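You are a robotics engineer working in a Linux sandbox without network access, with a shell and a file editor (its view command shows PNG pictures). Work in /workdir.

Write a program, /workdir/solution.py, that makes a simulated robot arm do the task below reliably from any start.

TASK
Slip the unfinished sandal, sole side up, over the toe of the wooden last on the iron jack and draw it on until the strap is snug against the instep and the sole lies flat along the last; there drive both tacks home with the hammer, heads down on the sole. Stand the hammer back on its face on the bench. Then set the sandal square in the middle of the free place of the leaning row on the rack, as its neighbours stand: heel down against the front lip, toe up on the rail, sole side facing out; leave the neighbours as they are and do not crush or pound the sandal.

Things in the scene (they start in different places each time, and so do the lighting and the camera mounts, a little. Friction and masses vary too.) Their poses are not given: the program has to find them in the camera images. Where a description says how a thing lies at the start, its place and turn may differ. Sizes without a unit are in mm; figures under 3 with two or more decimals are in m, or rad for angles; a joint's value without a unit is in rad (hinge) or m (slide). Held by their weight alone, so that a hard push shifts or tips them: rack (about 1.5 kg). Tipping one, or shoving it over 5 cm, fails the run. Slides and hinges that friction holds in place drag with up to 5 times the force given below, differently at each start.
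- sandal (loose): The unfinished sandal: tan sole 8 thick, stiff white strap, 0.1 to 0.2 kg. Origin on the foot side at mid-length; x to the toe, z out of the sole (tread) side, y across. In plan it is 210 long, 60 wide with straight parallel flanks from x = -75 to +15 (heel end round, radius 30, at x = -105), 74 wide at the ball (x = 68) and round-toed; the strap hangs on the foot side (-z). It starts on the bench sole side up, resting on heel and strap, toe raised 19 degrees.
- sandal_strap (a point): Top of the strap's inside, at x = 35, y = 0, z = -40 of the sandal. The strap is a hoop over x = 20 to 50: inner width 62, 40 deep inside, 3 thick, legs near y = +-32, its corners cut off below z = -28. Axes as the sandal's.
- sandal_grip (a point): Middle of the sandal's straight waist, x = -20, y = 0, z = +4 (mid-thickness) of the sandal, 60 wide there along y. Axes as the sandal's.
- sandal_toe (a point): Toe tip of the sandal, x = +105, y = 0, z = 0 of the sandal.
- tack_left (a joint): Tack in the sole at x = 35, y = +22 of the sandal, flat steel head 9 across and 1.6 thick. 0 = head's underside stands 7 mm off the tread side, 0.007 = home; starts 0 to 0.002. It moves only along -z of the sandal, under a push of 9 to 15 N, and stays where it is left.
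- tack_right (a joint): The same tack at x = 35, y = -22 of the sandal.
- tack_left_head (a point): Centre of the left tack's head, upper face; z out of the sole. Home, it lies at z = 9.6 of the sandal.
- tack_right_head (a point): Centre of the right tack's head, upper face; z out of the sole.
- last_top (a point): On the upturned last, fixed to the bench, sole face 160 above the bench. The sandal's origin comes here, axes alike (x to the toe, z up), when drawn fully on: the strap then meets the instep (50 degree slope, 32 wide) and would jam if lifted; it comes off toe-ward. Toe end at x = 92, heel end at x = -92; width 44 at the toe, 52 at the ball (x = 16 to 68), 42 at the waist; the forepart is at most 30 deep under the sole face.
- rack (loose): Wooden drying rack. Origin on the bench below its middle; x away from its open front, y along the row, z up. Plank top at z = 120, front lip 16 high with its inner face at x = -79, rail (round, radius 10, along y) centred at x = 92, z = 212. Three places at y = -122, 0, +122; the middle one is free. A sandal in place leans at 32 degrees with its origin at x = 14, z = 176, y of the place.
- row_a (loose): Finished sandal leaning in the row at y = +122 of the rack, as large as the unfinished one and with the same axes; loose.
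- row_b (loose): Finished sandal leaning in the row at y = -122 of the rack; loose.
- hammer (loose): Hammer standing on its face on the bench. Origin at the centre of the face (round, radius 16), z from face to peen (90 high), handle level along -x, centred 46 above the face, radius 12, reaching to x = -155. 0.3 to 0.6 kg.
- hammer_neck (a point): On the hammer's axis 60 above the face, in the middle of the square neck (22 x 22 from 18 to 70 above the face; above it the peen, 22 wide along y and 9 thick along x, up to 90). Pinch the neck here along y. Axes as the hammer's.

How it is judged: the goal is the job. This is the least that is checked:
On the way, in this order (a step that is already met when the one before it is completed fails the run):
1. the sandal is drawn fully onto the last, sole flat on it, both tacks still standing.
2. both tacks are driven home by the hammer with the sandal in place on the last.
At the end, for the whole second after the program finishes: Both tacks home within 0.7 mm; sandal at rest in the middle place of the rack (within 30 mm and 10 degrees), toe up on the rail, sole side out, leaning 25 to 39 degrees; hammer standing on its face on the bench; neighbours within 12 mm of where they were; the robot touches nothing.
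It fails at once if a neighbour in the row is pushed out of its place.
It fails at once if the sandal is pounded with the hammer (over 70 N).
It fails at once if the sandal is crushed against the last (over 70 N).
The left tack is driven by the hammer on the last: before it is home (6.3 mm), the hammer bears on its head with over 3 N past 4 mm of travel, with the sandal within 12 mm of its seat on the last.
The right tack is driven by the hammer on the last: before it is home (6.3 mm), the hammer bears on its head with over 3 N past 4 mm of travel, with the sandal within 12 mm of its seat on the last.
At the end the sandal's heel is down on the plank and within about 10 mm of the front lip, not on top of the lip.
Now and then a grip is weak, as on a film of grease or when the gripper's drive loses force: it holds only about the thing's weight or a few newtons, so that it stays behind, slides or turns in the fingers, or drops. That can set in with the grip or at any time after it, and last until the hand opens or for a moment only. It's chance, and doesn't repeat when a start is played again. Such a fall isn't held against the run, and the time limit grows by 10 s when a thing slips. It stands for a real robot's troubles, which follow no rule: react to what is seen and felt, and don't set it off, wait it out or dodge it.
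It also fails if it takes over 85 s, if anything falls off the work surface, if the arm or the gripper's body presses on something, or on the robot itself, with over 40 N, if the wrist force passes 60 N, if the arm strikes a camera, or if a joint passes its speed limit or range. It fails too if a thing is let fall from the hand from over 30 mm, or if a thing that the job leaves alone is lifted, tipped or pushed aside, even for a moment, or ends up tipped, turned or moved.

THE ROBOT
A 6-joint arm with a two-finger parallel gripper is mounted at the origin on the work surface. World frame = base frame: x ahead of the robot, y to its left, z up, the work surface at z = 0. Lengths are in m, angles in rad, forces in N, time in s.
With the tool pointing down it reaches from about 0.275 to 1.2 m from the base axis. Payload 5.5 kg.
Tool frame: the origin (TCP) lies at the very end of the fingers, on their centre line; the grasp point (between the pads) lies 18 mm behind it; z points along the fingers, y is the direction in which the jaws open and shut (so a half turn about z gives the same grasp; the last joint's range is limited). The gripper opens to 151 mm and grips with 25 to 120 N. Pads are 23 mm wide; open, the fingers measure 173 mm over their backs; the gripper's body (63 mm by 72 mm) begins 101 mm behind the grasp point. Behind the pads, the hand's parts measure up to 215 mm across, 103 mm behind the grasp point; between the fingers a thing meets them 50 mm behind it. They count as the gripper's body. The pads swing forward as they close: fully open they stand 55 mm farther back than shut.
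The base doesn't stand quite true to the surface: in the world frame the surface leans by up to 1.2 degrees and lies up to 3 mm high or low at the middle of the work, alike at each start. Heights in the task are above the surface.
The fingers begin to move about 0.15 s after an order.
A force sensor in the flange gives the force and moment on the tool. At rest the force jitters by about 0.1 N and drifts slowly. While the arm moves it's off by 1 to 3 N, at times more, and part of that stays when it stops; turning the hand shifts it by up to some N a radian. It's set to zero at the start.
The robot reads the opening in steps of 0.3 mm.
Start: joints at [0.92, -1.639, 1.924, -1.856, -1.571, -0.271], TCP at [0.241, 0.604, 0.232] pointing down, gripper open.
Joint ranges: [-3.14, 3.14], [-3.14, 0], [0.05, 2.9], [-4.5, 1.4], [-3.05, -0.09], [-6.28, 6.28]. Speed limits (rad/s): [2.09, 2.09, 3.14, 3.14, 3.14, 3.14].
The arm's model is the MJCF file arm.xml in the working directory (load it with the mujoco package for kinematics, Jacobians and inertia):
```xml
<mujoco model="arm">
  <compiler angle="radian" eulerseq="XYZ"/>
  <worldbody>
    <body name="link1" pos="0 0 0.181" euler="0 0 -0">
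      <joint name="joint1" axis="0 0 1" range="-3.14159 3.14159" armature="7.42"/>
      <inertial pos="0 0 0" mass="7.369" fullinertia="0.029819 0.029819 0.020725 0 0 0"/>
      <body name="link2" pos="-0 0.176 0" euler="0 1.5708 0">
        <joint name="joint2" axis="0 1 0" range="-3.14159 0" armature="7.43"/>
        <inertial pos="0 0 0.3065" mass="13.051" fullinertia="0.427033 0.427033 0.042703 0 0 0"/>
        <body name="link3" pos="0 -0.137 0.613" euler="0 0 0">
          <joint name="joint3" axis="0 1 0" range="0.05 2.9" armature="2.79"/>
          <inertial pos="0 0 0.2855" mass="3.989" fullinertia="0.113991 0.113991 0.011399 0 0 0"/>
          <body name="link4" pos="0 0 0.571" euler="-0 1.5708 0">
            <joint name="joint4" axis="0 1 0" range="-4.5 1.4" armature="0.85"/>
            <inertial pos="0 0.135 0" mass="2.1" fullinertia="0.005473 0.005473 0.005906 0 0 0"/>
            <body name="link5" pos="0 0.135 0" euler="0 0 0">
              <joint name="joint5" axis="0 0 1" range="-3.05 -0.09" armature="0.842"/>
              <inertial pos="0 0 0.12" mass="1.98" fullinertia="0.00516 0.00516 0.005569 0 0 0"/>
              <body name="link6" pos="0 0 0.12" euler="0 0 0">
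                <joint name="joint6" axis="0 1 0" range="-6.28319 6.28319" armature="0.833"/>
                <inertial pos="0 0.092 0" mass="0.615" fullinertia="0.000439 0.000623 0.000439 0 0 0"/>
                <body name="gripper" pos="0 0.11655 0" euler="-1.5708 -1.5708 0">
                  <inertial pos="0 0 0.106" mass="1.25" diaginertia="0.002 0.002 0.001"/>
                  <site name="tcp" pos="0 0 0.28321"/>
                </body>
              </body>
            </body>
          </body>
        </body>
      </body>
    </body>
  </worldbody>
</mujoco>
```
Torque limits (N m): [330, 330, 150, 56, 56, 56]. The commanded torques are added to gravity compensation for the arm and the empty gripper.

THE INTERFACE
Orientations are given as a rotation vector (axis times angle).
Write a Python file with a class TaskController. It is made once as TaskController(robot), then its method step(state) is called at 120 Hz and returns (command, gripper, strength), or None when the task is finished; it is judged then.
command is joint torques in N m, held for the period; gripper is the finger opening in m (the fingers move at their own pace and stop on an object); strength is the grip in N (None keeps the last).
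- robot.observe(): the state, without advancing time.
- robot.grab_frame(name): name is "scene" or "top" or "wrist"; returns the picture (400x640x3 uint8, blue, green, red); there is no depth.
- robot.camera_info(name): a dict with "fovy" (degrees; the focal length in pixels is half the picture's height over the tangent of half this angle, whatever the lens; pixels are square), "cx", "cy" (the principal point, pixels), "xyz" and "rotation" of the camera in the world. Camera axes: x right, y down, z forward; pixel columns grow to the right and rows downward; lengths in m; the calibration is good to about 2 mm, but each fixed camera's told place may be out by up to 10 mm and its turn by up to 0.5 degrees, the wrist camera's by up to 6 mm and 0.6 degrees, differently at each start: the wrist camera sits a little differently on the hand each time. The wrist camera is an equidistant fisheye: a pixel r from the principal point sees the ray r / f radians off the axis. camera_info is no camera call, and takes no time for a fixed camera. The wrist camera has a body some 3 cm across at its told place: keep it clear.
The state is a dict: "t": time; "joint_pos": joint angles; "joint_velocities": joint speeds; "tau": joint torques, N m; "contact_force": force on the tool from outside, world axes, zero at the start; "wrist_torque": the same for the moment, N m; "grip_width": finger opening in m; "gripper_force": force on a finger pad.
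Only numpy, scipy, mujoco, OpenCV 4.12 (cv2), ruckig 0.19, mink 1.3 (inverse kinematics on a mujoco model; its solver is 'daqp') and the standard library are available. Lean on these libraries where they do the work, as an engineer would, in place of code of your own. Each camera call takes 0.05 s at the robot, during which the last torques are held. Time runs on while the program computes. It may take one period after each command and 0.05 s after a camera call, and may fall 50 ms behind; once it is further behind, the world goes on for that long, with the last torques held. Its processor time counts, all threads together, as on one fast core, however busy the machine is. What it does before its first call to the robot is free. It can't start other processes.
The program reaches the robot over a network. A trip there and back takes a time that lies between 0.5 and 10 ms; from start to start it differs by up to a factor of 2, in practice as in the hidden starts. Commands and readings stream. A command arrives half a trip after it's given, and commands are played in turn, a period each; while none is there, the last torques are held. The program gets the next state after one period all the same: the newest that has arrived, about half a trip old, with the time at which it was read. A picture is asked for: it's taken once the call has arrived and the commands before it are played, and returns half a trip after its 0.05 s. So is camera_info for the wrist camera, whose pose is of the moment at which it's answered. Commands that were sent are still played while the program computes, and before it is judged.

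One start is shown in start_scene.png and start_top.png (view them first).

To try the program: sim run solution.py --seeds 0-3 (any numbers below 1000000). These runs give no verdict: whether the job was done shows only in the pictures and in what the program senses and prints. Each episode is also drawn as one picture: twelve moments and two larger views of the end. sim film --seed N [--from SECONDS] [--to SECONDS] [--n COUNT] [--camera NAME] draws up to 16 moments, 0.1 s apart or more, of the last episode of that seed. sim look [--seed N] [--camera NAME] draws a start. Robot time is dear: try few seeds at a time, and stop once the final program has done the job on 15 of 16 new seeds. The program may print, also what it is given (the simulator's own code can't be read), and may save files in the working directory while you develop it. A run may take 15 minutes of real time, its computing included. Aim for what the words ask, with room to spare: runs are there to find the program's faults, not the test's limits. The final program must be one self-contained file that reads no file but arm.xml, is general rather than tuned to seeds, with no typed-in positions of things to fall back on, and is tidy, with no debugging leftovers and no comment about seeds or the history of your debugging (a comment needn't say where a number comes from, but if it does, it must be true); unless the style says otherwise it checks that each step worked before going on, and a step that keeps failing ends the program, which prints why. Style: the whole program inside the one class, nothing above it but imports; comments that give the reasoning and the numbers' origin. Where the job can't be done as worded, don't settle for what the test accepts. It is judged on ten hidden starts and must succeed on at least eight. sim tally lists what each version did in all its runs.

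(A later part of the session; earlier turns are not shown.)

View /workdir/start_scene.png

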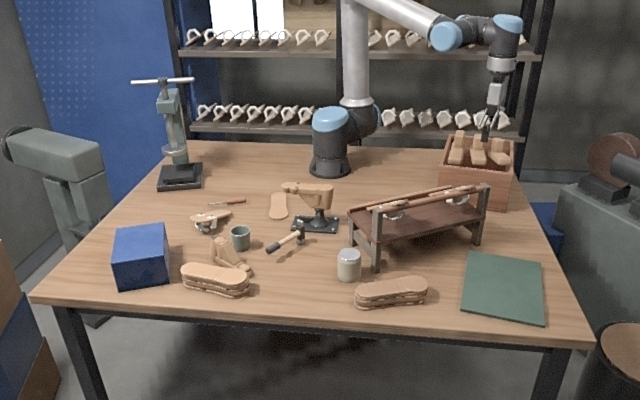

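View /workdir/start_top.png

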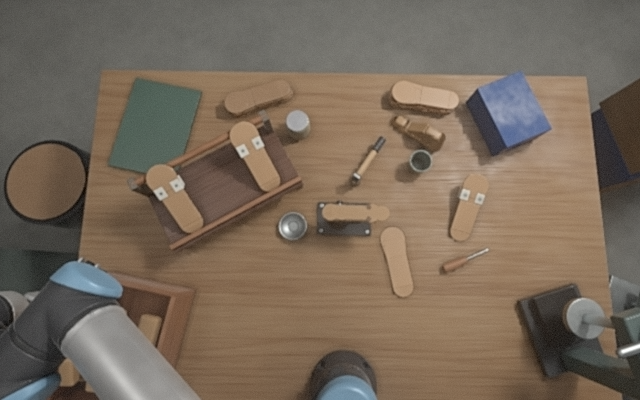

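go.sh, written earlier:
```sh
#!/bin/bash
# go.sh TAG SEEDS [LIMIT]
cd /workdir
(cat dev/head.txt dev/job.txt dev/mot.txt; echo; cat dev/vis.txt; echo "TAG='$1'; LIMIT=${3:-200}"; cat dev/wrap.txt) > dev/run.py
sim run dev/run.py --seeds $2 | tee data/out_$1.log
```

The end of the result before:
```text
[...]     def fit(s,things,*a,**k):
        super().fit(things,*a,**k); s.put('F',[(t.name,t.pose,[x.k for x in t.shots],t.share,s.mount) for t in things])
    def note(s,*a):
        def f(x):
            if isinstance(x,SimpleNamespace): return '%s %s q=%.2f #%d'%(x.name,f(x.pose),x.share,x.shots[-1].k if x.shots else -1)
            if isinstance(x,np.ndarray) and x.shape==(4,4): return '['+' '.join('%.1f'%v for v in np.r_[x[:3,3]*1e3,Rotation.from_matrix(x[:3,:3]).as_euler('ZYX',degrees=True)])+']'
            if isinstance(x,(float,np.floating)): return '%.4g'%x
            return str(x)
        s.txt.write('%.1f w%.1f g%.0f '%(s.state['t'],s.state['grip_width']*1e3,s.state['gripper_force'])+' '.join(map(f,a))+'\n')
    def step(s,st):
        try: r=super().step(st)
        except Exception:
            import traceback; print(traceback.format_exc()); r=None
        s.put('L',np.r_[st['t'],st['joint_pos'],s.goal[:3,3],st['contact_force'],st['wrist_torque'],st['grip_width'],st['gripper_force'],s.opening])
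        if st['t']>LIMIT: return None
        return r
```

```bash
cd /workdir && cat dev/lib.py dev/go.sh; dev/go.sh m 201; cat data/m_*.txt | cut -c1-200
```

```text
import pickle,time
exec(open('/workdir/dev/head.txt').read()+open('/workdir/dev/vis.txt').read())
np.set_printoptions(precision=4,suppress=True,linewidth=200)
def draw(C,shot,im,items,f=2):
    im=cv2.resize(im,None,fx=f,fy=f,interpolation=cv2.INTER_CUBIC)
    for name,T in items:
        e=C.models[name]; P=e[:,:3]@T[:3,:3].T+T[:3,3]; o=np.cross(P-C.eye(shot)[:3,3],e[:,3:6]@T[:3,:3].T); P=P+o/np.linalg.norm(o,axis=1,keepdims=True)*e[:,6:7]
        for u in C.project(shot,P): cv2.circle(im,tuple(np.round(((u+.5)*f-.5)*16).astype(int).tolist()),14,(0,255,0),-1,cv2.LINE_AA,4)
    return im
def show(T): return np.r_[T[:3,3]*1e3,Rotation.from_matrix(T[:3,:3]).as_euler('ZYX',degrees=True)].round(2)
import glob
def load(tag):
    f=open(sorted(glob.glob('/workdir/data/%s*.pkl'%tag))[-1],'rb'); d={}
    while True:
        try: k,v=pickle.load(f)
        except Exception: break
        d.setdefault(k,[]).append(v)
    d['L']=np.array(d['L']); d['told']=d['told'][0]; return d
TaskController.PERIOD=1/120
TaskController.wait=lambda s,t:iter(range(round(t*120)))
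def drive(g,T=None):
    try:
        while True:
            t=time.perf_counter(); next(g)
            if T is not None: T.append(time.perf_counter()-t)
    except StopIteration as e: return e.value
#!/bin/bash
# go.sh TAG SEEDS [LIMIT]
cd /workdir
(cat dev/head.txt dev/job.txt dev/mot.txt; echo; cat dev/vis.txt; echo "TAG='$1'; LIMIT=${3:-200}"; cat dev/wrap.txt) > dev/run.py
sim run dev/run.py --seeds $2 | tee data/out_$1.log
python3 dev/dips.py $1_
seed 201: ran (52.99 s)
  peaks (forces smoothed over 0.04 s; joint_speed as a share of its limit): {'wrist_N': 20.63, 'joint_speed': 0.7}
  printed:
    tag m_14840
    51.7 s: done: tacks home, hammer standing, sandal -1.1 mm and 0.4 deg off the middle, leaning 31.6 deg, heel -4.6 mm from the lip
seed 201 drawn, picture: /workdir/pics/film_45_201.png
1 run
m_14840 [12.8-21.0] [25.0-36.2] [40.5-50.2]
1.1 w150.0 g0 top row [566.0 328.0 0.0 36.0 0.0 0.0] 0.8314
1.3 w150.0 g0 top sandal [438.0 -356.0 34.0 -32.0 -19.0 -0.0] 0.8429
1.5 w150.0 g0 top hammer [642.0 -72.0 0.0 -168.0 0.0 0.0] 0.8036
1.9 w150.0 g0 top last [546.0 -104.0 160.0 -88.0 0.0 0.0] 0.6246
3.7 w150.0 g0 view row [573.8 324.5 1.7 35.1 -3.1 -1.1] q=0.66 #1
5.4 w150.0 g0 view last [547.0 -108.5 153.7 -86.9 -0.2 1.2] q=0.98 #2
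8.1 w150.0 g0 view last [546.6 -107.4 152.0 -86.7 -0.1 1.2] q=0.89 #3
9.3 w150.0 g0 view sandal [440.5 -361.9 25.8 -29.9 -19.3 0.4] q=1.00 #4
11.6 w74.0 g0 view sandal [439.1 -363.1 25.8 -30.0 -19.1 0.2] q=1.00 #5
11.6 w74.0 g0 calib last [548.0 -108.6 155.0 -86.7 -0.0 1.2] q=0.90 #3 sandal [440.1 -363.2 27.4 -29.8 -19.4 0.7] q=1.00 #5 [83.2 -1.4 -224.2 89.9 -0.1 -17.9]
11.6 w74.0 g0 rack row [574.6 325.8 3.5 35.2 -3.2 -1.0] q=0.66 #1 rack [572.7 324.3 -4.3 38.3 -0.9 -0.7] q=0.53 #1
11.6 w74.0 g0 pots [783.9 147.4 -0.1 -0.0 -1.2 0.0] [664.0 -200.6 -2.6 -0.0 -1.2 0.0] hammer [-26.6 94.4 -160.0 -81.3 0.0 0.0]
11.6 w74.0 g0 seated? [247.9 -124.9 -125.4 57.1 -18.4 0.0]
11.6 w74.0 g0 room 0.0008 0.1232 [-4.0 0.0 -19.8 0.0 0.0 180.0] [256.5 239.7 14.6 138.4 -18.4 -180.0]
14.1 w58.2 g58 in hand sandal [443.4 -363.5 48.7 -30.0 -20.0 1.8] q=1.00 #6 [-0.1 1.4 -0.1 -0.2 -0.6 1.1]
16.9 w58.2 g58 in hand sandal [552.9 -208.5 205.8 -87.1 0.8 1.9] q=1.00 #7 [0.1 0.3 0.6 -0.4 0.9 0.8]
17.6 w58.2 g58 in hand sandal [553.1 -196.5 159.5 -86.8 0.1 1.8] q=1.00 #8 [0.0 0.1 0.3 -0.0 0.1 0.7]
21.0 w58.2 g59 snug True [1.0 0.4 2.9 -0.0 -0.2 0.0]
22.4 w74.0 g0 sandal sandal [547.7 -110.3 156.4 -86.3 0.7 1.2] q=0.98 #9
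22.4 w74.0 g0 seated? [1.7 -0.4 1.4 0.4 0.7 0.0]
24.1 w40.1 g0 hammer hammer [644.0 -73.7 -3.0 -170.1 1.2 0.2] q=0.98 #10 0.934
24.1 w40.1 g0 room 0 0.04316 [-28.4 90.3 -116.2 96.0 12.1 179.2] [4.9 0.0 45.7 180.0 12.0 180.0]
26.3 w18.1 g111 hammer in hand held hammer [643.0 -71.6 13.4 -170.9 1.2 0.6] q=0.87 #11 [ 0.0003 -0.0007  0.0018]
27.8 w18.1 g111 hammer in hand held hammer [546.3 -106.0 206.8 -169.5 1.2 0.1] q=0.81 #12 [ 0.0003 -0.0004  0.0019]
29.0 w18.1 g113 sole 0.00794
30.9 w18.1 g115 tack True 0.001112
32.9 w18.1 g115 tack True 0.001081
33.4 w18.1 g111 hammer in hand held hammer [530.2 -147.5 190.2 -169.5 1.2 0.1] q=0.87 #13 [ 0.0003 -0.0004  0.0017]
35.1 w18.1 g111 hammer in hand held hammer [643.8 -74.3 48.9 -169.6 1.2 0.1] q=0.87 #14 [ 0.0004 -0.0004  0.0019]
36.2 w18.1 g113 stand True [-0.4 0.2 -0.0 0.0 0.0 0.0]
37.9 w40.1 g0 hammer hammer [644.7 -74.0 -3.1 -170.3 1.2 0.2] q=0.98 #15 0.928
39.8 w74.0 g0 sandal sandal [547.7 -110.2 156.5 -86.3 0.8 1.2] q=0.98 #16
39.8 w74.0 g0 shelved? [-286.4 -327.4 161.4 -124.7 0.9 0.0] -0.1478
43.4 w58.2 g58 in hand sandal [554.5 -198.1 159.0 -87.0 -0.3 2.3] q=1.00 #17 [-0.2 1.4 -0.1 -0.3 -0.2 1.1]
46.7 w58.2 g58 in hand sandal [559.1 317.6 237.8 38.8 -36.9 -0.6] q=1.00 #18 [0.1 0.1 -0.0 -0.1 -1.0 0.3]
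48.2 w58.2 g59 plank True [-68.6 -0.1 119.6 0.0 -35.1 -0.0]
49.8 w58.2 g59 lip False [-77.3 -0.1 120.8 0.0 -35.1 -0.0]
51.7 w74.0 g0 sandal sandal [577.6 329.6 174.0 39.2 -32.6 -1.5] q=0.99 #19
51.7 w74.0 g0 shelved? [10.0 -1.1 178.2 0.4 -31.6 -0.6] -0.004565
```

```bash
cd /workdir && cat dev/shots.py; grep -h " rack row" data/[efg]_*.txt | cut -c1-200; python3 dev/shots.py m_14840:1 m_14840:18 m_14840:19
```

View /workdir/pics/u.png

```text
exec(open('dev/lib.py').read()); import sys
C=TaskController(); C.models=C.build_models(); out=[]
for a in sys.argv[1:]:
    tag,k=a.split(':'); k=int(k); d=load(tag); S=d['S'][k]; F=[t for f in d['F'] for t in f if t[2]==[k]]
    C.mount=F[0][4] if F else d['told']; sh=C.make_shot(*S[1:]); im=S[1].copy(); im[np.isnan(sh.maps[...,0])]=im[np.isnan(sh.maps[...,0])]*.7
    F=[max(F,key=lambda t:t[3])] if F else []
    im=draw(C,sh,im,[(f[0],f[1]) for f in F],2); out.append(im[:700,340:940] if S[3] is not None else im[:700,400:1000])
while len(out)%3: out.append(out[0]*0)
cv2.imwrite('pics/u.png',np.vstack([np.hstack(out[i:i+3]) for i in range(0,len(out),3)]))
9.6 w74.0 g0 rack row [498.9 331.8 -7.6 30.8 -0.7 -0.4] q=0.92 #1 rack [499.3 332.0 -8.9 30.9 -0.9 -0.9] q=0.81 #1
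11.8 w74.0 g0 rack row [538.1 381.3 -4.6 37.9 -0.7 -0.4] q=0.88 #1 rack [538.1 381.3 -6.5 37.9 -0.8 -0.8] q=0.80 #1
10.8 w74.0 g0 rack row [528.4 368.1 0.9 29.8 -1.6 -0.3] q=0.81 #1 rack [527.1 367.3 1.7 29.8 -0.5 -0.6] q=0.81 #1
11.3 w74.0 g0 rack row [514.4 318.6 -2.1 40.0 -0.9 -0.5] q=0.91 #1 rack [514.2 318.3 -4.5 40.1 -0.9 -0.9] q=0.73 #1
10.9 w74.0 g0 rack row [510.5 346.1 -2.9 39.8 -1.0 -0.5] q=0.89 #1 rack [510.2 345.8 -4.5 39.8 -0.8 -0.8] q=0.91 #1
11.0 w74.0 g0 rack row [514.4 344.9 -2.4 35.9 -1.3 -0.7] q=0.90 #1 rack [513.7 344.4 -3.5 35.9 -1.0 -0.6] q=0.97 #1
11.6 w74.0 g0 rack row [529.0 328.9 -3.9 28.5 -1.5 -0.4] q=0.87 #1 rack [528.7 328.8 -3.9 28.5 -1.3 -0.6] q=0.86 #1
11.6 w74.0 g0 rack row [514.7 367.9 -8.4 28.7 -0.8 -0.3] q=0.87 #1 rack [515.3 368.2 -6.2 28.7 -0.9 -0.3] q=0.93 #1
11.8 w74.0 g0 rack row [547.5 321.5 -0.7 33.9 -1.6 -0.5] q=0.83 #1 rack [546.5 320.8 -2.8 33.9 -1.1 -0.7] q=0.78 #1
11.5 w74.0 g0 rack row [511.5 387.6 -1.5 33.4 -2.0 -0.7] q=0.83 #1 rack [509.8 386.5 -3.5 33.4 -1.1 -0.6] q=0.81 #1
11.2 w74.0 g0 rack row [530.5 308.1 -5.7 40.5 -1.0 -1.0] q=0.89 #1 rack [530.3 308.0 -4.5 40.6 -0.8 -0.7] q=0.86 #1
```

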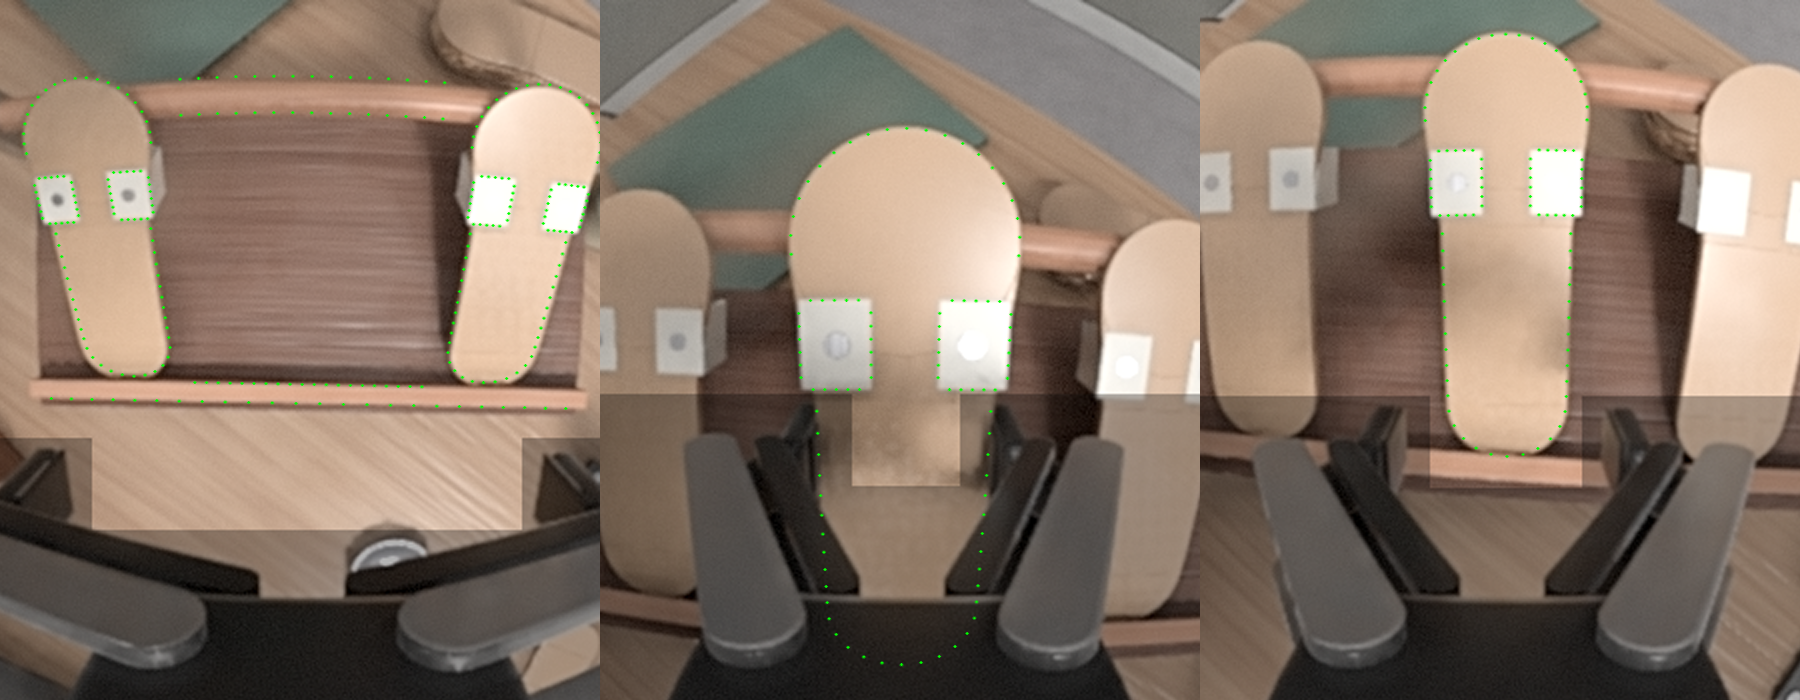

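```bash
cd /workdir && cat > dev/b1.py <<'E'
exec(open('dev/lib.py').read()); import os
C=TaskController(); C.models=C.build_models(); out=[]
seen=set()
for f in sorted(glob.glob('data/[efgm]_*.pkl')):
    tag=os.path.basename(f)[:-4]
    if tag[2:] in seen: continue
    d=load(tag)
    R=[x[0] for x in d['F'] if x[0][0]=='rack']
    if not R: continue
    seen.add(tag[2:]); R=R[0]; C.mount=C.told_mount=R[4]
    row=[x[0] for x in d['F'] if x[0][0]=='row'][-1]
    sh=C.make_shot(*d['S'][1][1:])
    cal=[x for x in d['F'] if len(x)==2][0]; bench=cal[0][1]@C.pose((0,0,-.16))
    g=bench@C.pose((*(inv(bench)@row[1])[:2,3],0),C.heading(inv(bench)@row[1]))
    fin=[x[0] for x in d['F'] if x[0][0]=='sandal'][-1][1]
    def rep(n,T,q): print('  ',n,show(inv(g)@T),'q %.2f'%q,' sandal',show(inv(T)@fin))
    print(tag); rep('old',R[1],R[3])
    for nm,sp in (('a',[5,.3,.3,.1,.1,2]),('b',[8,.3,3,.1,.3,4])):
        p,s=drive(C.search(sh,'rack',g,(.012,.012),.001,np.arange(-6,6.1,1)))
        l=inv(g)@p; p=g@C.pose((l[0,3],0,0),C.heading(l))
        t=C.thing('rack',p,sp,[sh]); C.fit([t],reaches=(4,4,3,2,2,2)); rep(nm,t.pose,t.share)
    if tag[0]=='m':
        for T in (R[1],t.pose): out.append(draw(C,sh,d['S'][1][1],[('rack',T)],3)[50:700,450:1450])
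cv2.imwrite('pics/u.png',np.vstack(out))
E
cat >> dev/lib.py <<'E'
import re as _re
_m=open('/workdir/dev/mot.txt').read()
E
python3 dev/b1.py
```

View /workdir/pics/u.png

```text
e_16756
   old [ 0.34  0.    0.23  0.05  0.01 -0.02] q 0.81  sandal [ 14.59   0.52 178.94  -0.35 -31.94   0.16]
   a [ 0.35  0.    0.03  0.04  0.01 -0.  ] q 0.81  sandal [ 14.6    0.59 179.13  -0.32 -31.93   0.13]
   b [ 0.36  0.    0.32  0.05  0.01 -0.  ] q 0.85  sandal [ 14.59   0.58 178.84  -0.33 -31.93   0.14]
Traceback (most recent call last):
  File "/workdir/dev/b1.py", line 8, in <module>
    R=[x[0] for x in d['F'] if x[0][0]=='rack']
                     ~^^^^^
KeyError: 'F'
```

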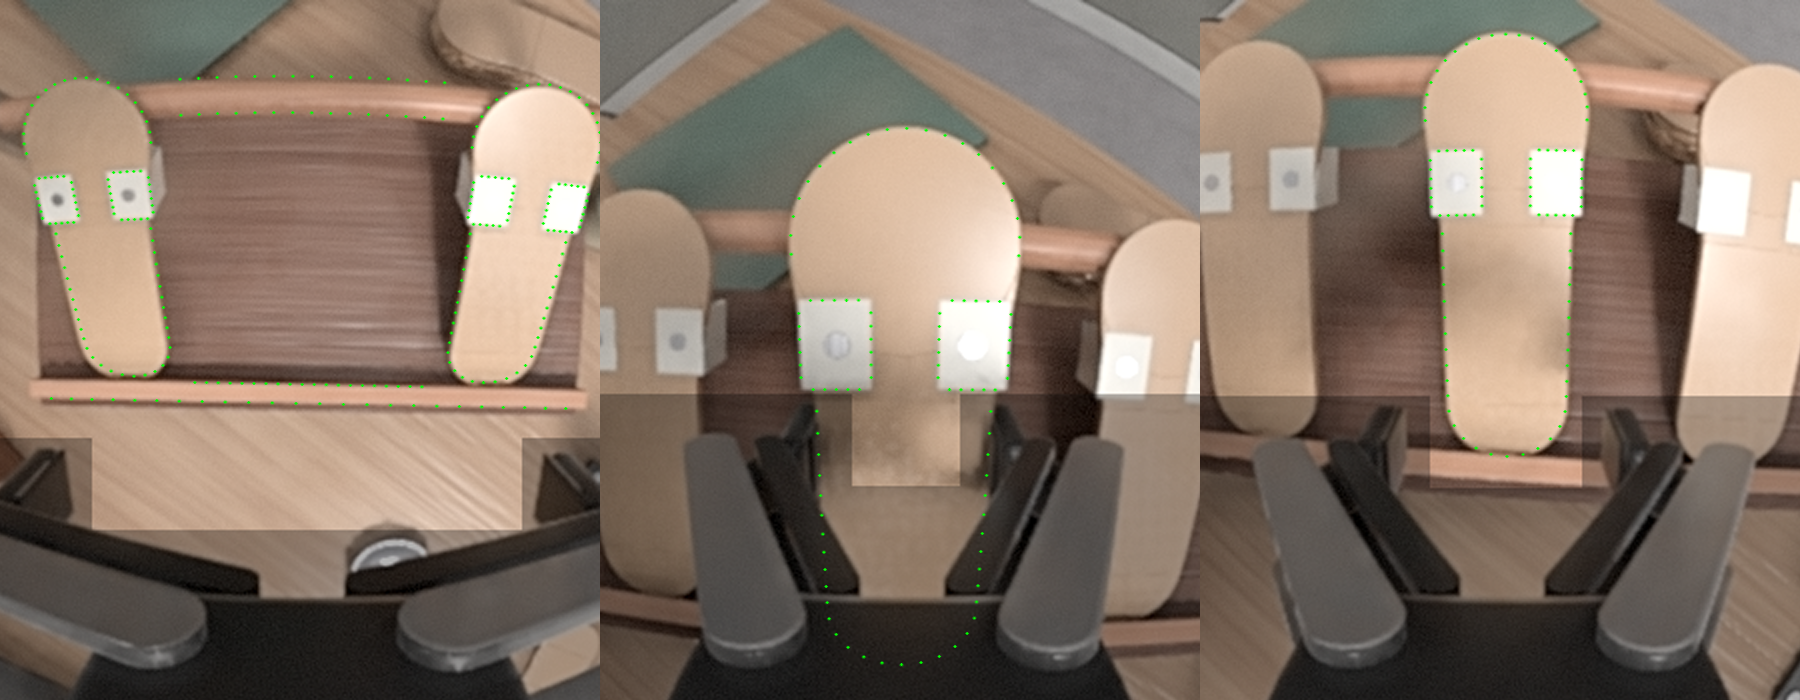

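```bash
cd /workdir && sed -i "s/R=\[x\[0\] for x in d\['F'\] if/R=[x[0] for x in d.get('F',[]) if/" dev/b1.py && python3 dev/b1.py
```

View /workdir/pics/u.png

```text
e_16756
   old [ 0.34  0.    0.23  0.05  0.01 -0.02] q 0.81  sandal [ 14.59   0.52 178.94  -0.35 -31.94   0.16]
   a [ 0.35  0.    0.03  0.04  0.01 -0.  ] q 0.81  sandal [ 14.6    0.59 179.13  -0.32 -31.93   0.13]
   b [ 0.36  0.    0.32  0.05  0.01 -0.  ] q 0.85  sandal [ 14.59   0.58 178.84  -0.33 -31.93   0.14]
f_24799
   old [-0.01 -0.    0.78  0.02  0.04  0.04] q 0.80  sandal [ 14.12  -0.17 178.96   0.21 -31.91   1.13]
   a [-0.04 -0.    0.08  0.04  0.02  0.  ] q 0.80  sandal [ 14.19  -0.29 179.65   0.17 -31.89   1.18]
   b [ 0.03 -0.    0.9   0.03  0.02  0.  ] q 0.80  sandal [ 14.12  -0.28 178.83   0.18 -31.89   1.17]
f_37281
   old [-1.58 -0.    7.19 -0.    0.35  0.  ] q 0.81  sandal [ 11.49  -0.21 172.08   0.18 -31.88   0.12]
   a [-2.54 -0.    0.06 -0.06  0.01  0.  ] q 0.88  sandal [ 13.46  -0.19 179.14   0.24 -31.54   0.12]
   b [-2.57  0.    0.49 -0.05  0.01  0.01] q 0.89  sandal [ 13.49  -0.19 178.7    0.23 -31.54   0.11]
f_95178
   old [-0.4   0.    0.36  0.11  0.01 -0.02] q 0.73  sandal [ 13.48  -0.33 178.97   0.45 -31.48   1.21]
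   a [-0.41  0.    0.03  0.11  0.01 -0.  ] q 0.73  sandal [ 13.5   -0.27 179.29   0.46 -31.47   1.18]
   b [-0.47  0.   -0.1   0.12 -0.01 -0.  ] q 0.72  sandal [ 13.6   -0.27 179.41   0.45 -31.46   1.18]
f_97942
   old [-0.49 -0.    0.33  0.05  0.01  0.03] q 0.91  sandal [ 13.7   -0.33 177.69   0.16 -31.69   0.61]
   a [-0.51 -0.    0.03  0.07  0.01  0.  ] q 0.92  sandal [ 13.73  -0.42 177.99   0.13 -31.69   0.64]
   b [-0.47 -0.    0.44  0.06  0.01  0.  ] q 0.91  sandal [ 13.68  -0.42 177.59   0.14 -31.69   0.64]
g_00992
   old [-0.89 -0.   -0.16  0.04 -0.04  0.  ] q 0.97  sandal [ 13.8    0.3  176.9   -0.12 -31.58  -0.04]
   a [-0.9   0.   -0.16  0.04 -0.04  0.  ] q 0.97  sandal [ 13.8    0.3  176.9   -0.12 -31.58  -0.04]
   b [-1.03  0.   -1.28  0.02 -0.03  0.  ] q 0.97  sandal [ 13.9    0.3  178.03  -0.1  -31.59  -0.04]
g_15761
   old [-0.24 -0.   -0.08  0.09 -0.02 -0.  ] q 0.86  sandal [ 13.64  -0.18 176.71   0.2  -31.64  -0.13]
   a [-0.25  0.   -0.09  0.09 -0.02 -0.  ] q 0.86  sandal [ 13.65  -0.18 176.72   0.2  -31.64  -0.13]
   b [-0.28  0.   -0.99  0.05 -0.02 -0.  ] q 0.85  sandal [ 13.68  -0.17 177.62   0.24 -31.64  -0.13]
g_27337
   old [ 0.72 -0.    0.04 -0.07  0.01 -0.  ] q 0.93  sandal [ 13.14   0.06 178.28   0.06 -31.99   0.24]
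   a [ 0.73  0.    0.04 -0.07  0.01 -0.  ] q 0.93  sandal [ 13.13   0.06 178.28   0.07 -31.99   0.24]
   b [ 0.74  0.    0.32 -0.07  0.   -0.  ] q 0.93  sandal [ 13.14   0.06 178.     0.07 -31.98   0.24]
g_47133
   old [-1.28 -0.   -0.04  0.05 -0.01  0.  ] q 0.78  sandal [ 12.66  -0.28 178.35   0.34 -31.7    0.45]
   a [-1.28  0.   -0.04  0.05 -0.01  0.  ] q 0.78  sandal [ 12.67  -0.28 178.35   0.34 -31.7    0.45]
   b [-1.38  0.   -1.12  0.04 -0.03  0.  ] q 0.73  sandal [ 12.81  -0.27 179.43   0.35 -31.68   0.45]
g_52451
   old [-2.11 -0.   -0.11 -0.   -0.03 -0.  ] q 0.81  sandal [ 12.86   0.09 177.92   0.29 -31.59   0.21]
   a [-2.12 -0.   -0.12  0.   -0.03 -0.  ] q 0.81  sandal [ 12.86   0.09 177.92   0.29 -31.59   0.21]
   b [-2.23  0.   -1.56 -0.01 -0.03  0.  ] q 0.84  sandal [ 13.     0.1  179.36   0.3  -31.59   0.21]
g_91713
   old [-0.18 -0.    0.05  0.15  0.01  0.  ] q 0.86  sandal [ 12.9   -0.47 177.72   0.25 -31.73   0.08]
   a [-0.18  0.    0.04  0.15  0.01 -0.  ] q 0.86  sandal [ 12.9   -0.47 177.72   0.25 -31.73   0.08]
   b [-0.32  0.   -0.75  0.16 -0.01 -0.  ] q 0.78  sandal [ 13.12  -0.47 178.51   0.24 -31.7    0.08]
m_14840
   old [-2.61 -0.    0.02  3.13  0.   -0.  ] q 0.53  sandal [ 10.03  -1.1  178.23   0.43 -31.63  -0.6 ]
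   a [-5.9  -0.   -0.09 -0.05 -0.02  0.  ] q 0.81  sandal [ 13.44  -0.53 178.33   3.62 -31.61  -0.61]
   b [-6.03  0.   -1.49 -0.07 -0.03  0.01] q 0.84  sandal [ 13.6   -0.51 179.73   3.64 -31.6   -0.61]
```

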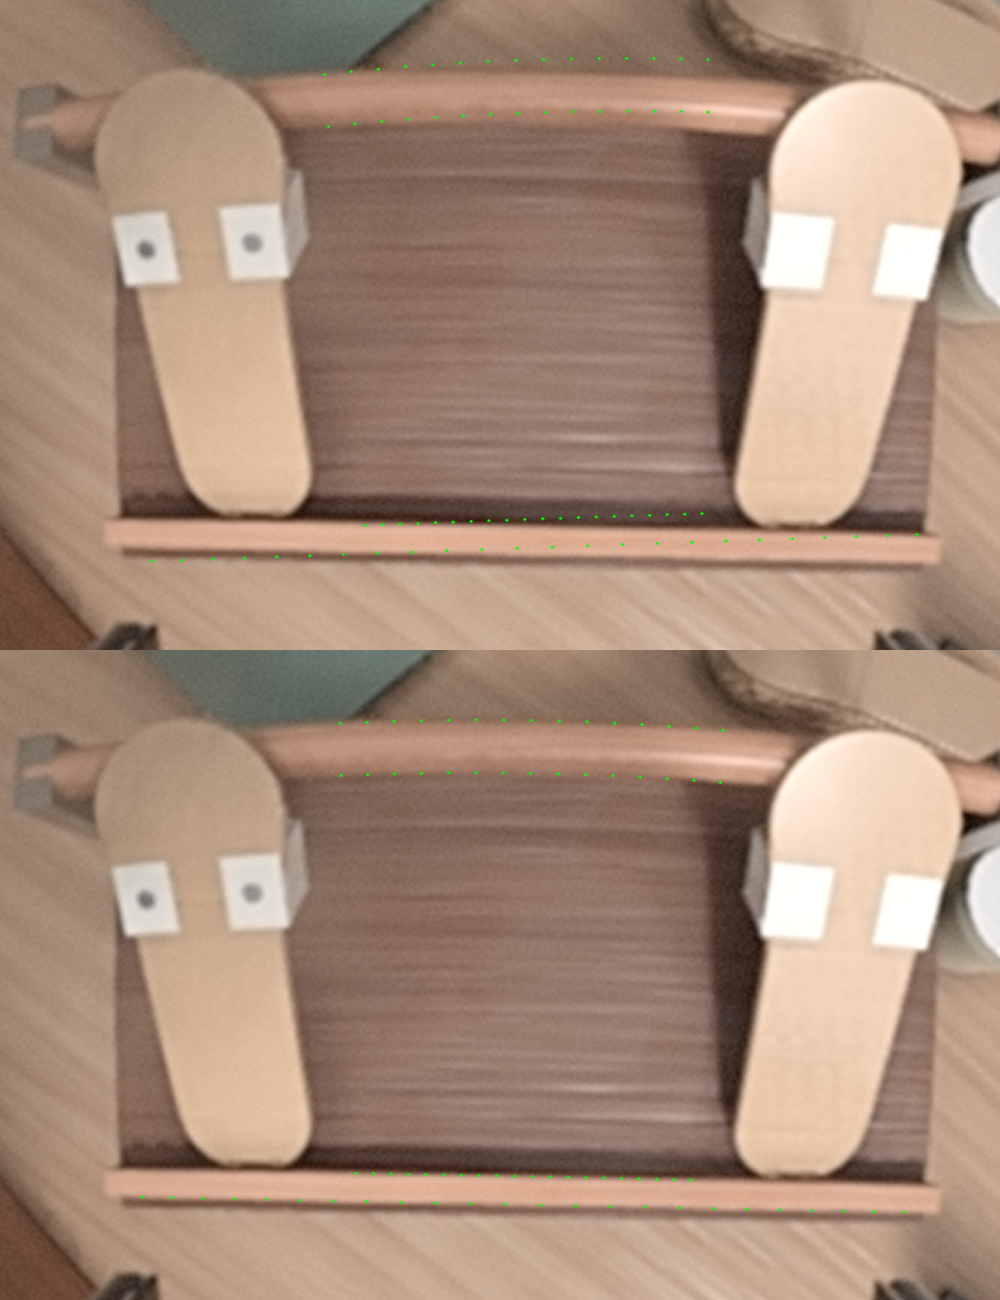

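```bash
cd /workdir && python3 - <<'E'
s=open('dev/b1.py').read()
i=s.index("    for nm,sp in"); j=s.index("    if tag[0]=='m'")
s=s[:i]+'''    mid=C.level_on(bench,row[1]@C.pose((0,0,.176)))
    t=C.thing('rack',mid,[5,.3,.3,.1,.1,2],[sh]); C.fit([t]); rep('mid',t.pose,t.share)
    for dx,dy,da in ((0,0,0),(.006,.004,3),(-.006,-.004,-3)):
        T=[]; t=drive(C.match(sh,'row',mid@C.pose((dx,dy,0),da),[5,5,.3,.1,.1,2],.012,4),T); rep('row %.1fms'%(1e3*max(T)),t.pose,t.share)
'''+s[j:]
s=s.replace("[('rack',T)]","[('row',T)]")
open('dev/b2.py','w').write(s)
E
python3 dev/b2.py
```

```text
e_16756
   old [ 0.34  0.    0.23  0.05  0.01 -0.02] q 0.81  sandal [ 14.59   0.52 178.94  -0.35 -31.94   0.16]
   mid [ 0.34 -1.3   0.02  0.06  0.   -0.  ] q 0.84  sandal [ 14.62   1.88 179.14  -0.34 -31.93   0.14]
   row 17.6ms [ 0.44 -1.16  0.68 -0.03 -0.03  0.02] q 0.83  sandal [ 14.6    1.81 178.47  -0.24 -31.9    0.11]
   row 17.2ms [ 0.28 -1.3   0.73 -0.04  0.03 -0.04] q 0.83  sandal [ 14.59   1.78 178.44  -0.26 -31.95   0.18]
   row 15.2ms [ 0.51 -1.04  0.68 -0.02 -0.05  0.05] q 0.84  sandal [ 14.62   1.81 178.46  -0.22 -31.87   0.07]
f_24799
   old [-0.01 -0.    0.78  0.02  0.04  0.04] q 0.80  sandal [ 14.12  -0.17 178.96   0.21 -31.91   1.13]
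   mid [-0.03 -1.48  0.08  0.04  0.02  0.  ] q 0.82  sandal [ 14.19   1.2  179.65   0.17 -31.89   1.17]
   row 13.6ms [ 0.19 -1.52  0.84 -0.04  0.01  0.  ] q 0.74  sandal [ 14.     1.25 178.89   0.25 -31.88   1.17]
   row 14.2ms [ 0.03 -1.62  0.87 -0.04  0.06 -0.05] q 0.75  sandal [ 14.     1.18 178.87   0.22 -31.93   1.24]
   row 17.1ms [ 0.26 -1.41  0.87 -0.04 -0.02  0.04] q 0.75  sandal [ 14.02   1.25 178.85   0.27 -31.85   1.14]
f_37281
   old [-1.58 -0.    7.19 -0.    0.35  0.  ] q 0.81  sandal [ 11.49  -0.21 172.08   0.18 -31.88   0.12]
   mid [-2.55 -0.86  0.05 -0.07  0.01  0.01] q 0.86  sandal [ 13.48   0.68 179.15   0.25 -31.54   0.11]
   row 14.7ms [-2.57  2.28  0.29 -0.04  0.04  0.04] q 0.74  sandal [ 13.41  -2.37 178.92   0.24 -31.57   0.08]
   row 13.1ms [-2.67 -3.21  0.27 -0.01  0.07 -0.07] q 0.64  sandal [ 13.41   2.79 178.95   0.14 -31.6    0.2 ]
   row 11.9ms [-2.46 -3.6   0.16  0.    0.01  0.01] q 0.73  sandal [ 13.38   3.42 179.04   0.18 -31.54   0.1 ]
f_95178
   old [-0.4   0.    0.36  0.11  0.01 -0.02] q 0.73  sandal [ 13.48  -0.33 178.97   0.45 -31.48   1.21]
   mid [-0.38 -1.23  0.03  0.1   0.01 -0.  ] q 0.73  sandal [ 13.47   0.97 179.29   0.46 -31.47   1.18]
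   row 12.7ms [-0.26 -1.34  0.76 -0.01 -0.03  0.  ] q 0.68  sandal [ 13.45   1.12 178.55   0.58 -31.44   1.18]
   row 13.7ms [-0.44 -1.46  0.81 -0.03  0.03 -0.05] q 0.70  sandal [ 13.46   1.07 178.51   0.56 -31.5    1.24]
   row 17.3ms [-0.19 -1.27  0.73 -0.01 -0.05  0.03] q 0.66  sandal [ 13.46   1.15 178.57   0.6  -31.41   1.14]
f_97942
   old [-0.49 -0.    0.33  0.05  0.01  0.03] q 0.91  sandal [ 13.7   -0.33 177.69   0.16 -31.69   0.61]
   mid [-0.52 -0.87  0.03  0.07  0.01  0.  ] q 0.95  sandal [ 13.73   0.45 178.     0.13 -31.69   0.64]
   row 14.8ms [-0.51 -0.7   0.74 -0.04 -0.07  0.02] q 0.75  sandal [ 13.96   0.36 177.26   0.25 -31.62   0.62]
   row 13.5ms [-0.67 -0.86  0.76 -0.04 -0.02 -0.03] q 0.77  sandal [ 13.95   0.36 177.26   0.22 -31.67   0.68]
   row 16.2ms [-0.44 -0.63  0.73 -0.03 -0.09  0.05] q 0.76  sandal [ 13.95   0.38 177.27   0.26 -31.6    0.58]
g_00992
   old [-0.89 -0.   -0.16  0.04 -0.04  0.  ] q 0.97  sandal [ 13.8    0.3  176.9   -0.12 -31.58  -0.04]
   mid [-0.89  0.03 -0.16  0.04 -0.04  0.  ] q 0.97  sandal [ 13.79   0.27 176.9   -0.12 -31.58  -0.04]
   row 16.2ms [-0.85  0.05  0.24 -0.   -0.06 -0.  ] q 0.90  sandal [ 13.81   0.24 176.5   -0.08 -31.56  -0.03]
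   row 14.4ms [-0.97 -0.08  0.26 -0.01 -0.02 -0.07] q 0.90  sandal [ 13.8    0.19 176.48  -0.11 -31.6    0.04]
   row 16.5ms [-0.82  0.12  0.21 -0.   -0.08  0.03] q 0.90  sandal [ 13.82   0.27 176.52  -0.06 -31.55  -0.07]
g_15761
   old [-0.24 -0.   -0.08  0.09 -0.02 -0.  ] q 0.86  sandal [ 13.64  -0.18 176.71   0.2  -31.64  -0.13]
   mid [-0.25 -0.3  -0.08  0.09 -0.02 -0.  ] q 0.85  sandal [ 13.65   0.11 176.71   0.2  -31.64  -0.13]
   row 15.7ms [-0.55 -0.21 -0.04 -0.   -0.03  0.01] q 0.88  sandal [ 13.98   0.09 176.66   0.31 -31.63  -0.15]
   row 16.0ms [-0.65 -0.39  0.03 -0.02 -0.   -0.07] q 0.87  sandal [ 13.99   0.03 176.6    0.27 -31.67  -0.06]
   row 14.6ms [-0.5  -0.1  -0.08 -0.01 -0.05  0.05] q 0.87  sandal [ 13.98   0.11 176.7    0.33 -31.62  -0.2 ]
g_27337
   old [ 0.72 -0.    0.04 -0.07  0.01 -0.  ] q 0.93  sandal [ 13.14   0.06 178.28   0.06 -31.99   0.24]
   mid [ 0.71  0.02  0.04 -0.07  0.01 -0.  ] q 0.93  sandal [ 13.14   0.04 178.28   0.07 -31.99   0.24]
   row 13.9ms [ 0.53  0.07 -0.65 -0.02  0.    0.01] q 0.84  sandal [ 13.36   0.01 178.97   0.02 -31.98   0.22]
   row 15.9ms [ 0.47 -0.07 -0.59 -0.03  0.02 -0.05] q 0.84  sandal [ 13.36  -0.03 178.91  -0.01 -32.     0.29]
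   row 13.5ms [ 0.58  0.19 -0.71 -0.01 -0.02  0.06] q 0.84  sandal [ 13.36   0.07 179.02   0.05 -31.96   0.16]
g_47133
   old [-1.28 -0.   -0.04  0.05 -0.01  0.  ] q 0.78  sandal [ 12.66  -0.28 178.35   0.34 -31.7    0.45]
   mid [-1.29 -0.38 -0.04  0.05 -0.01  0.  ] q 0.77  sandal [ 12.68   0.1  178.36   0.34 -31.7    0.45]
   row 16.6ms [-1.29 -0.26  0.63  0.   -0.07  0.01] q 0.77  sandal [ 12.87   0.01 177.66   0.39 -31.64   0.45]
   row 19.2ms [-1.36 -0.38  0.68 -0.   -0.05 -0.03] q 0.78  sandal [ 12.87   0.   177.63   0.37 -31.66   0.5 ]
   row 17.3ms [-1.25 -0.16  0.59  0.   -0.09  0.04] q 0.77  sandal [ 12.88   0.03 177.7    0.41 -31.62   0.41]
g_52451
   old [-2.11 -0.   -0.11 -0.   -0.03 -0.  ] q 0.81  sandal [ 12.86   0.09 177.92   0.29 -31.59   0.21]
   mid [-2.12  0.17 -0.11 -0.   -0.03 -0.  ] q 0.81  sandal [ 12.85  -0.07 177.92   0.3  -31.59   0.21]
   row 15.9ms [-2.25  0.25  0.5   0.02 -0.12  0.01] q 0.79  sandal [ 13.26  -0.14 177.29   0.28 -31.51   0.2 ]
   row 17.0ms [-2.39  0.07  0.54  0.   -0.07 -0.07] q 0.78  sandal [ 13.27  -0.18 177.26   0.25 -31.55   0.29]
   row 16.4ms [-2.14  0.42  0.42  0.03 -0.15  0.08] q 0.77  sandal [ 13.25  -0.09 177.36   0.31 -31.47   0.12]
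g_91713
   old [-0.18 -0.    0.05  0.15  0.01  0.  ] q 0.86  sandal [ 12.9   -0.47 177.72   0.25 -31.73   0.08]
   mid [-0.17  0.88  0.06  0.15  0.01 -0.  ] q 0.86  sandal [ 12.88  -1.35 177.7    0.24 -31.73   0.08]
   row 11.9ms [-0.36  0.61 -0.46  0.04 -0.03 -0.02] q 0.89  sandal [ 13.2   -1.13 178.22   0.34 -31.69   0.11]
   row 13.2ms [-0.48  0.5  -0.43  0.03  0.01 -0.08] q 0.89  sandal [ 13.19  -1.18 178.19   0.32 -31.73   0.17]
   row 13.9ms [-0.3   0.68 -0.48  0.04 -0.05  0.  ] q 0.89  sandal [ 13.21  -1.11 178.23   0.35 -31.66   0.08]
m_14840
   old [-2.61 -0.    0.02  3.13  0.   -0.  ] q 0.53  sandal [ 10.03  -1.1  178.23   0.43 -31.63  -0.6 ]
   mid [-5.89  0.95 -0.07 -0.05 -0.02  0.  ] q 0.81  sandal [ 13.41  -1.47 178.32   3.62 -31.61  -0.61]
   row 16.8ms [-5.89 -0.11 -0.07 -0.04 -0.02  0.  ] q 0.52  sandal [ 13.43  -0.41 178.31   3.61 -31.61  -0.61]
   row 14.2ms [-6.02 -2.6   0.09 -0.08 -0.01 -0.05] q 0.65  sandal [ 13.51   1.94 178.15   3.62 -31.63  -0.55]
   row 15.2ms [-5.91  4.37 -0.01  0.01 -0.04  0.02] q 0.64  sandal [ 13.49  -4.84 178.26   3.57 -31.59  -0.63]
```

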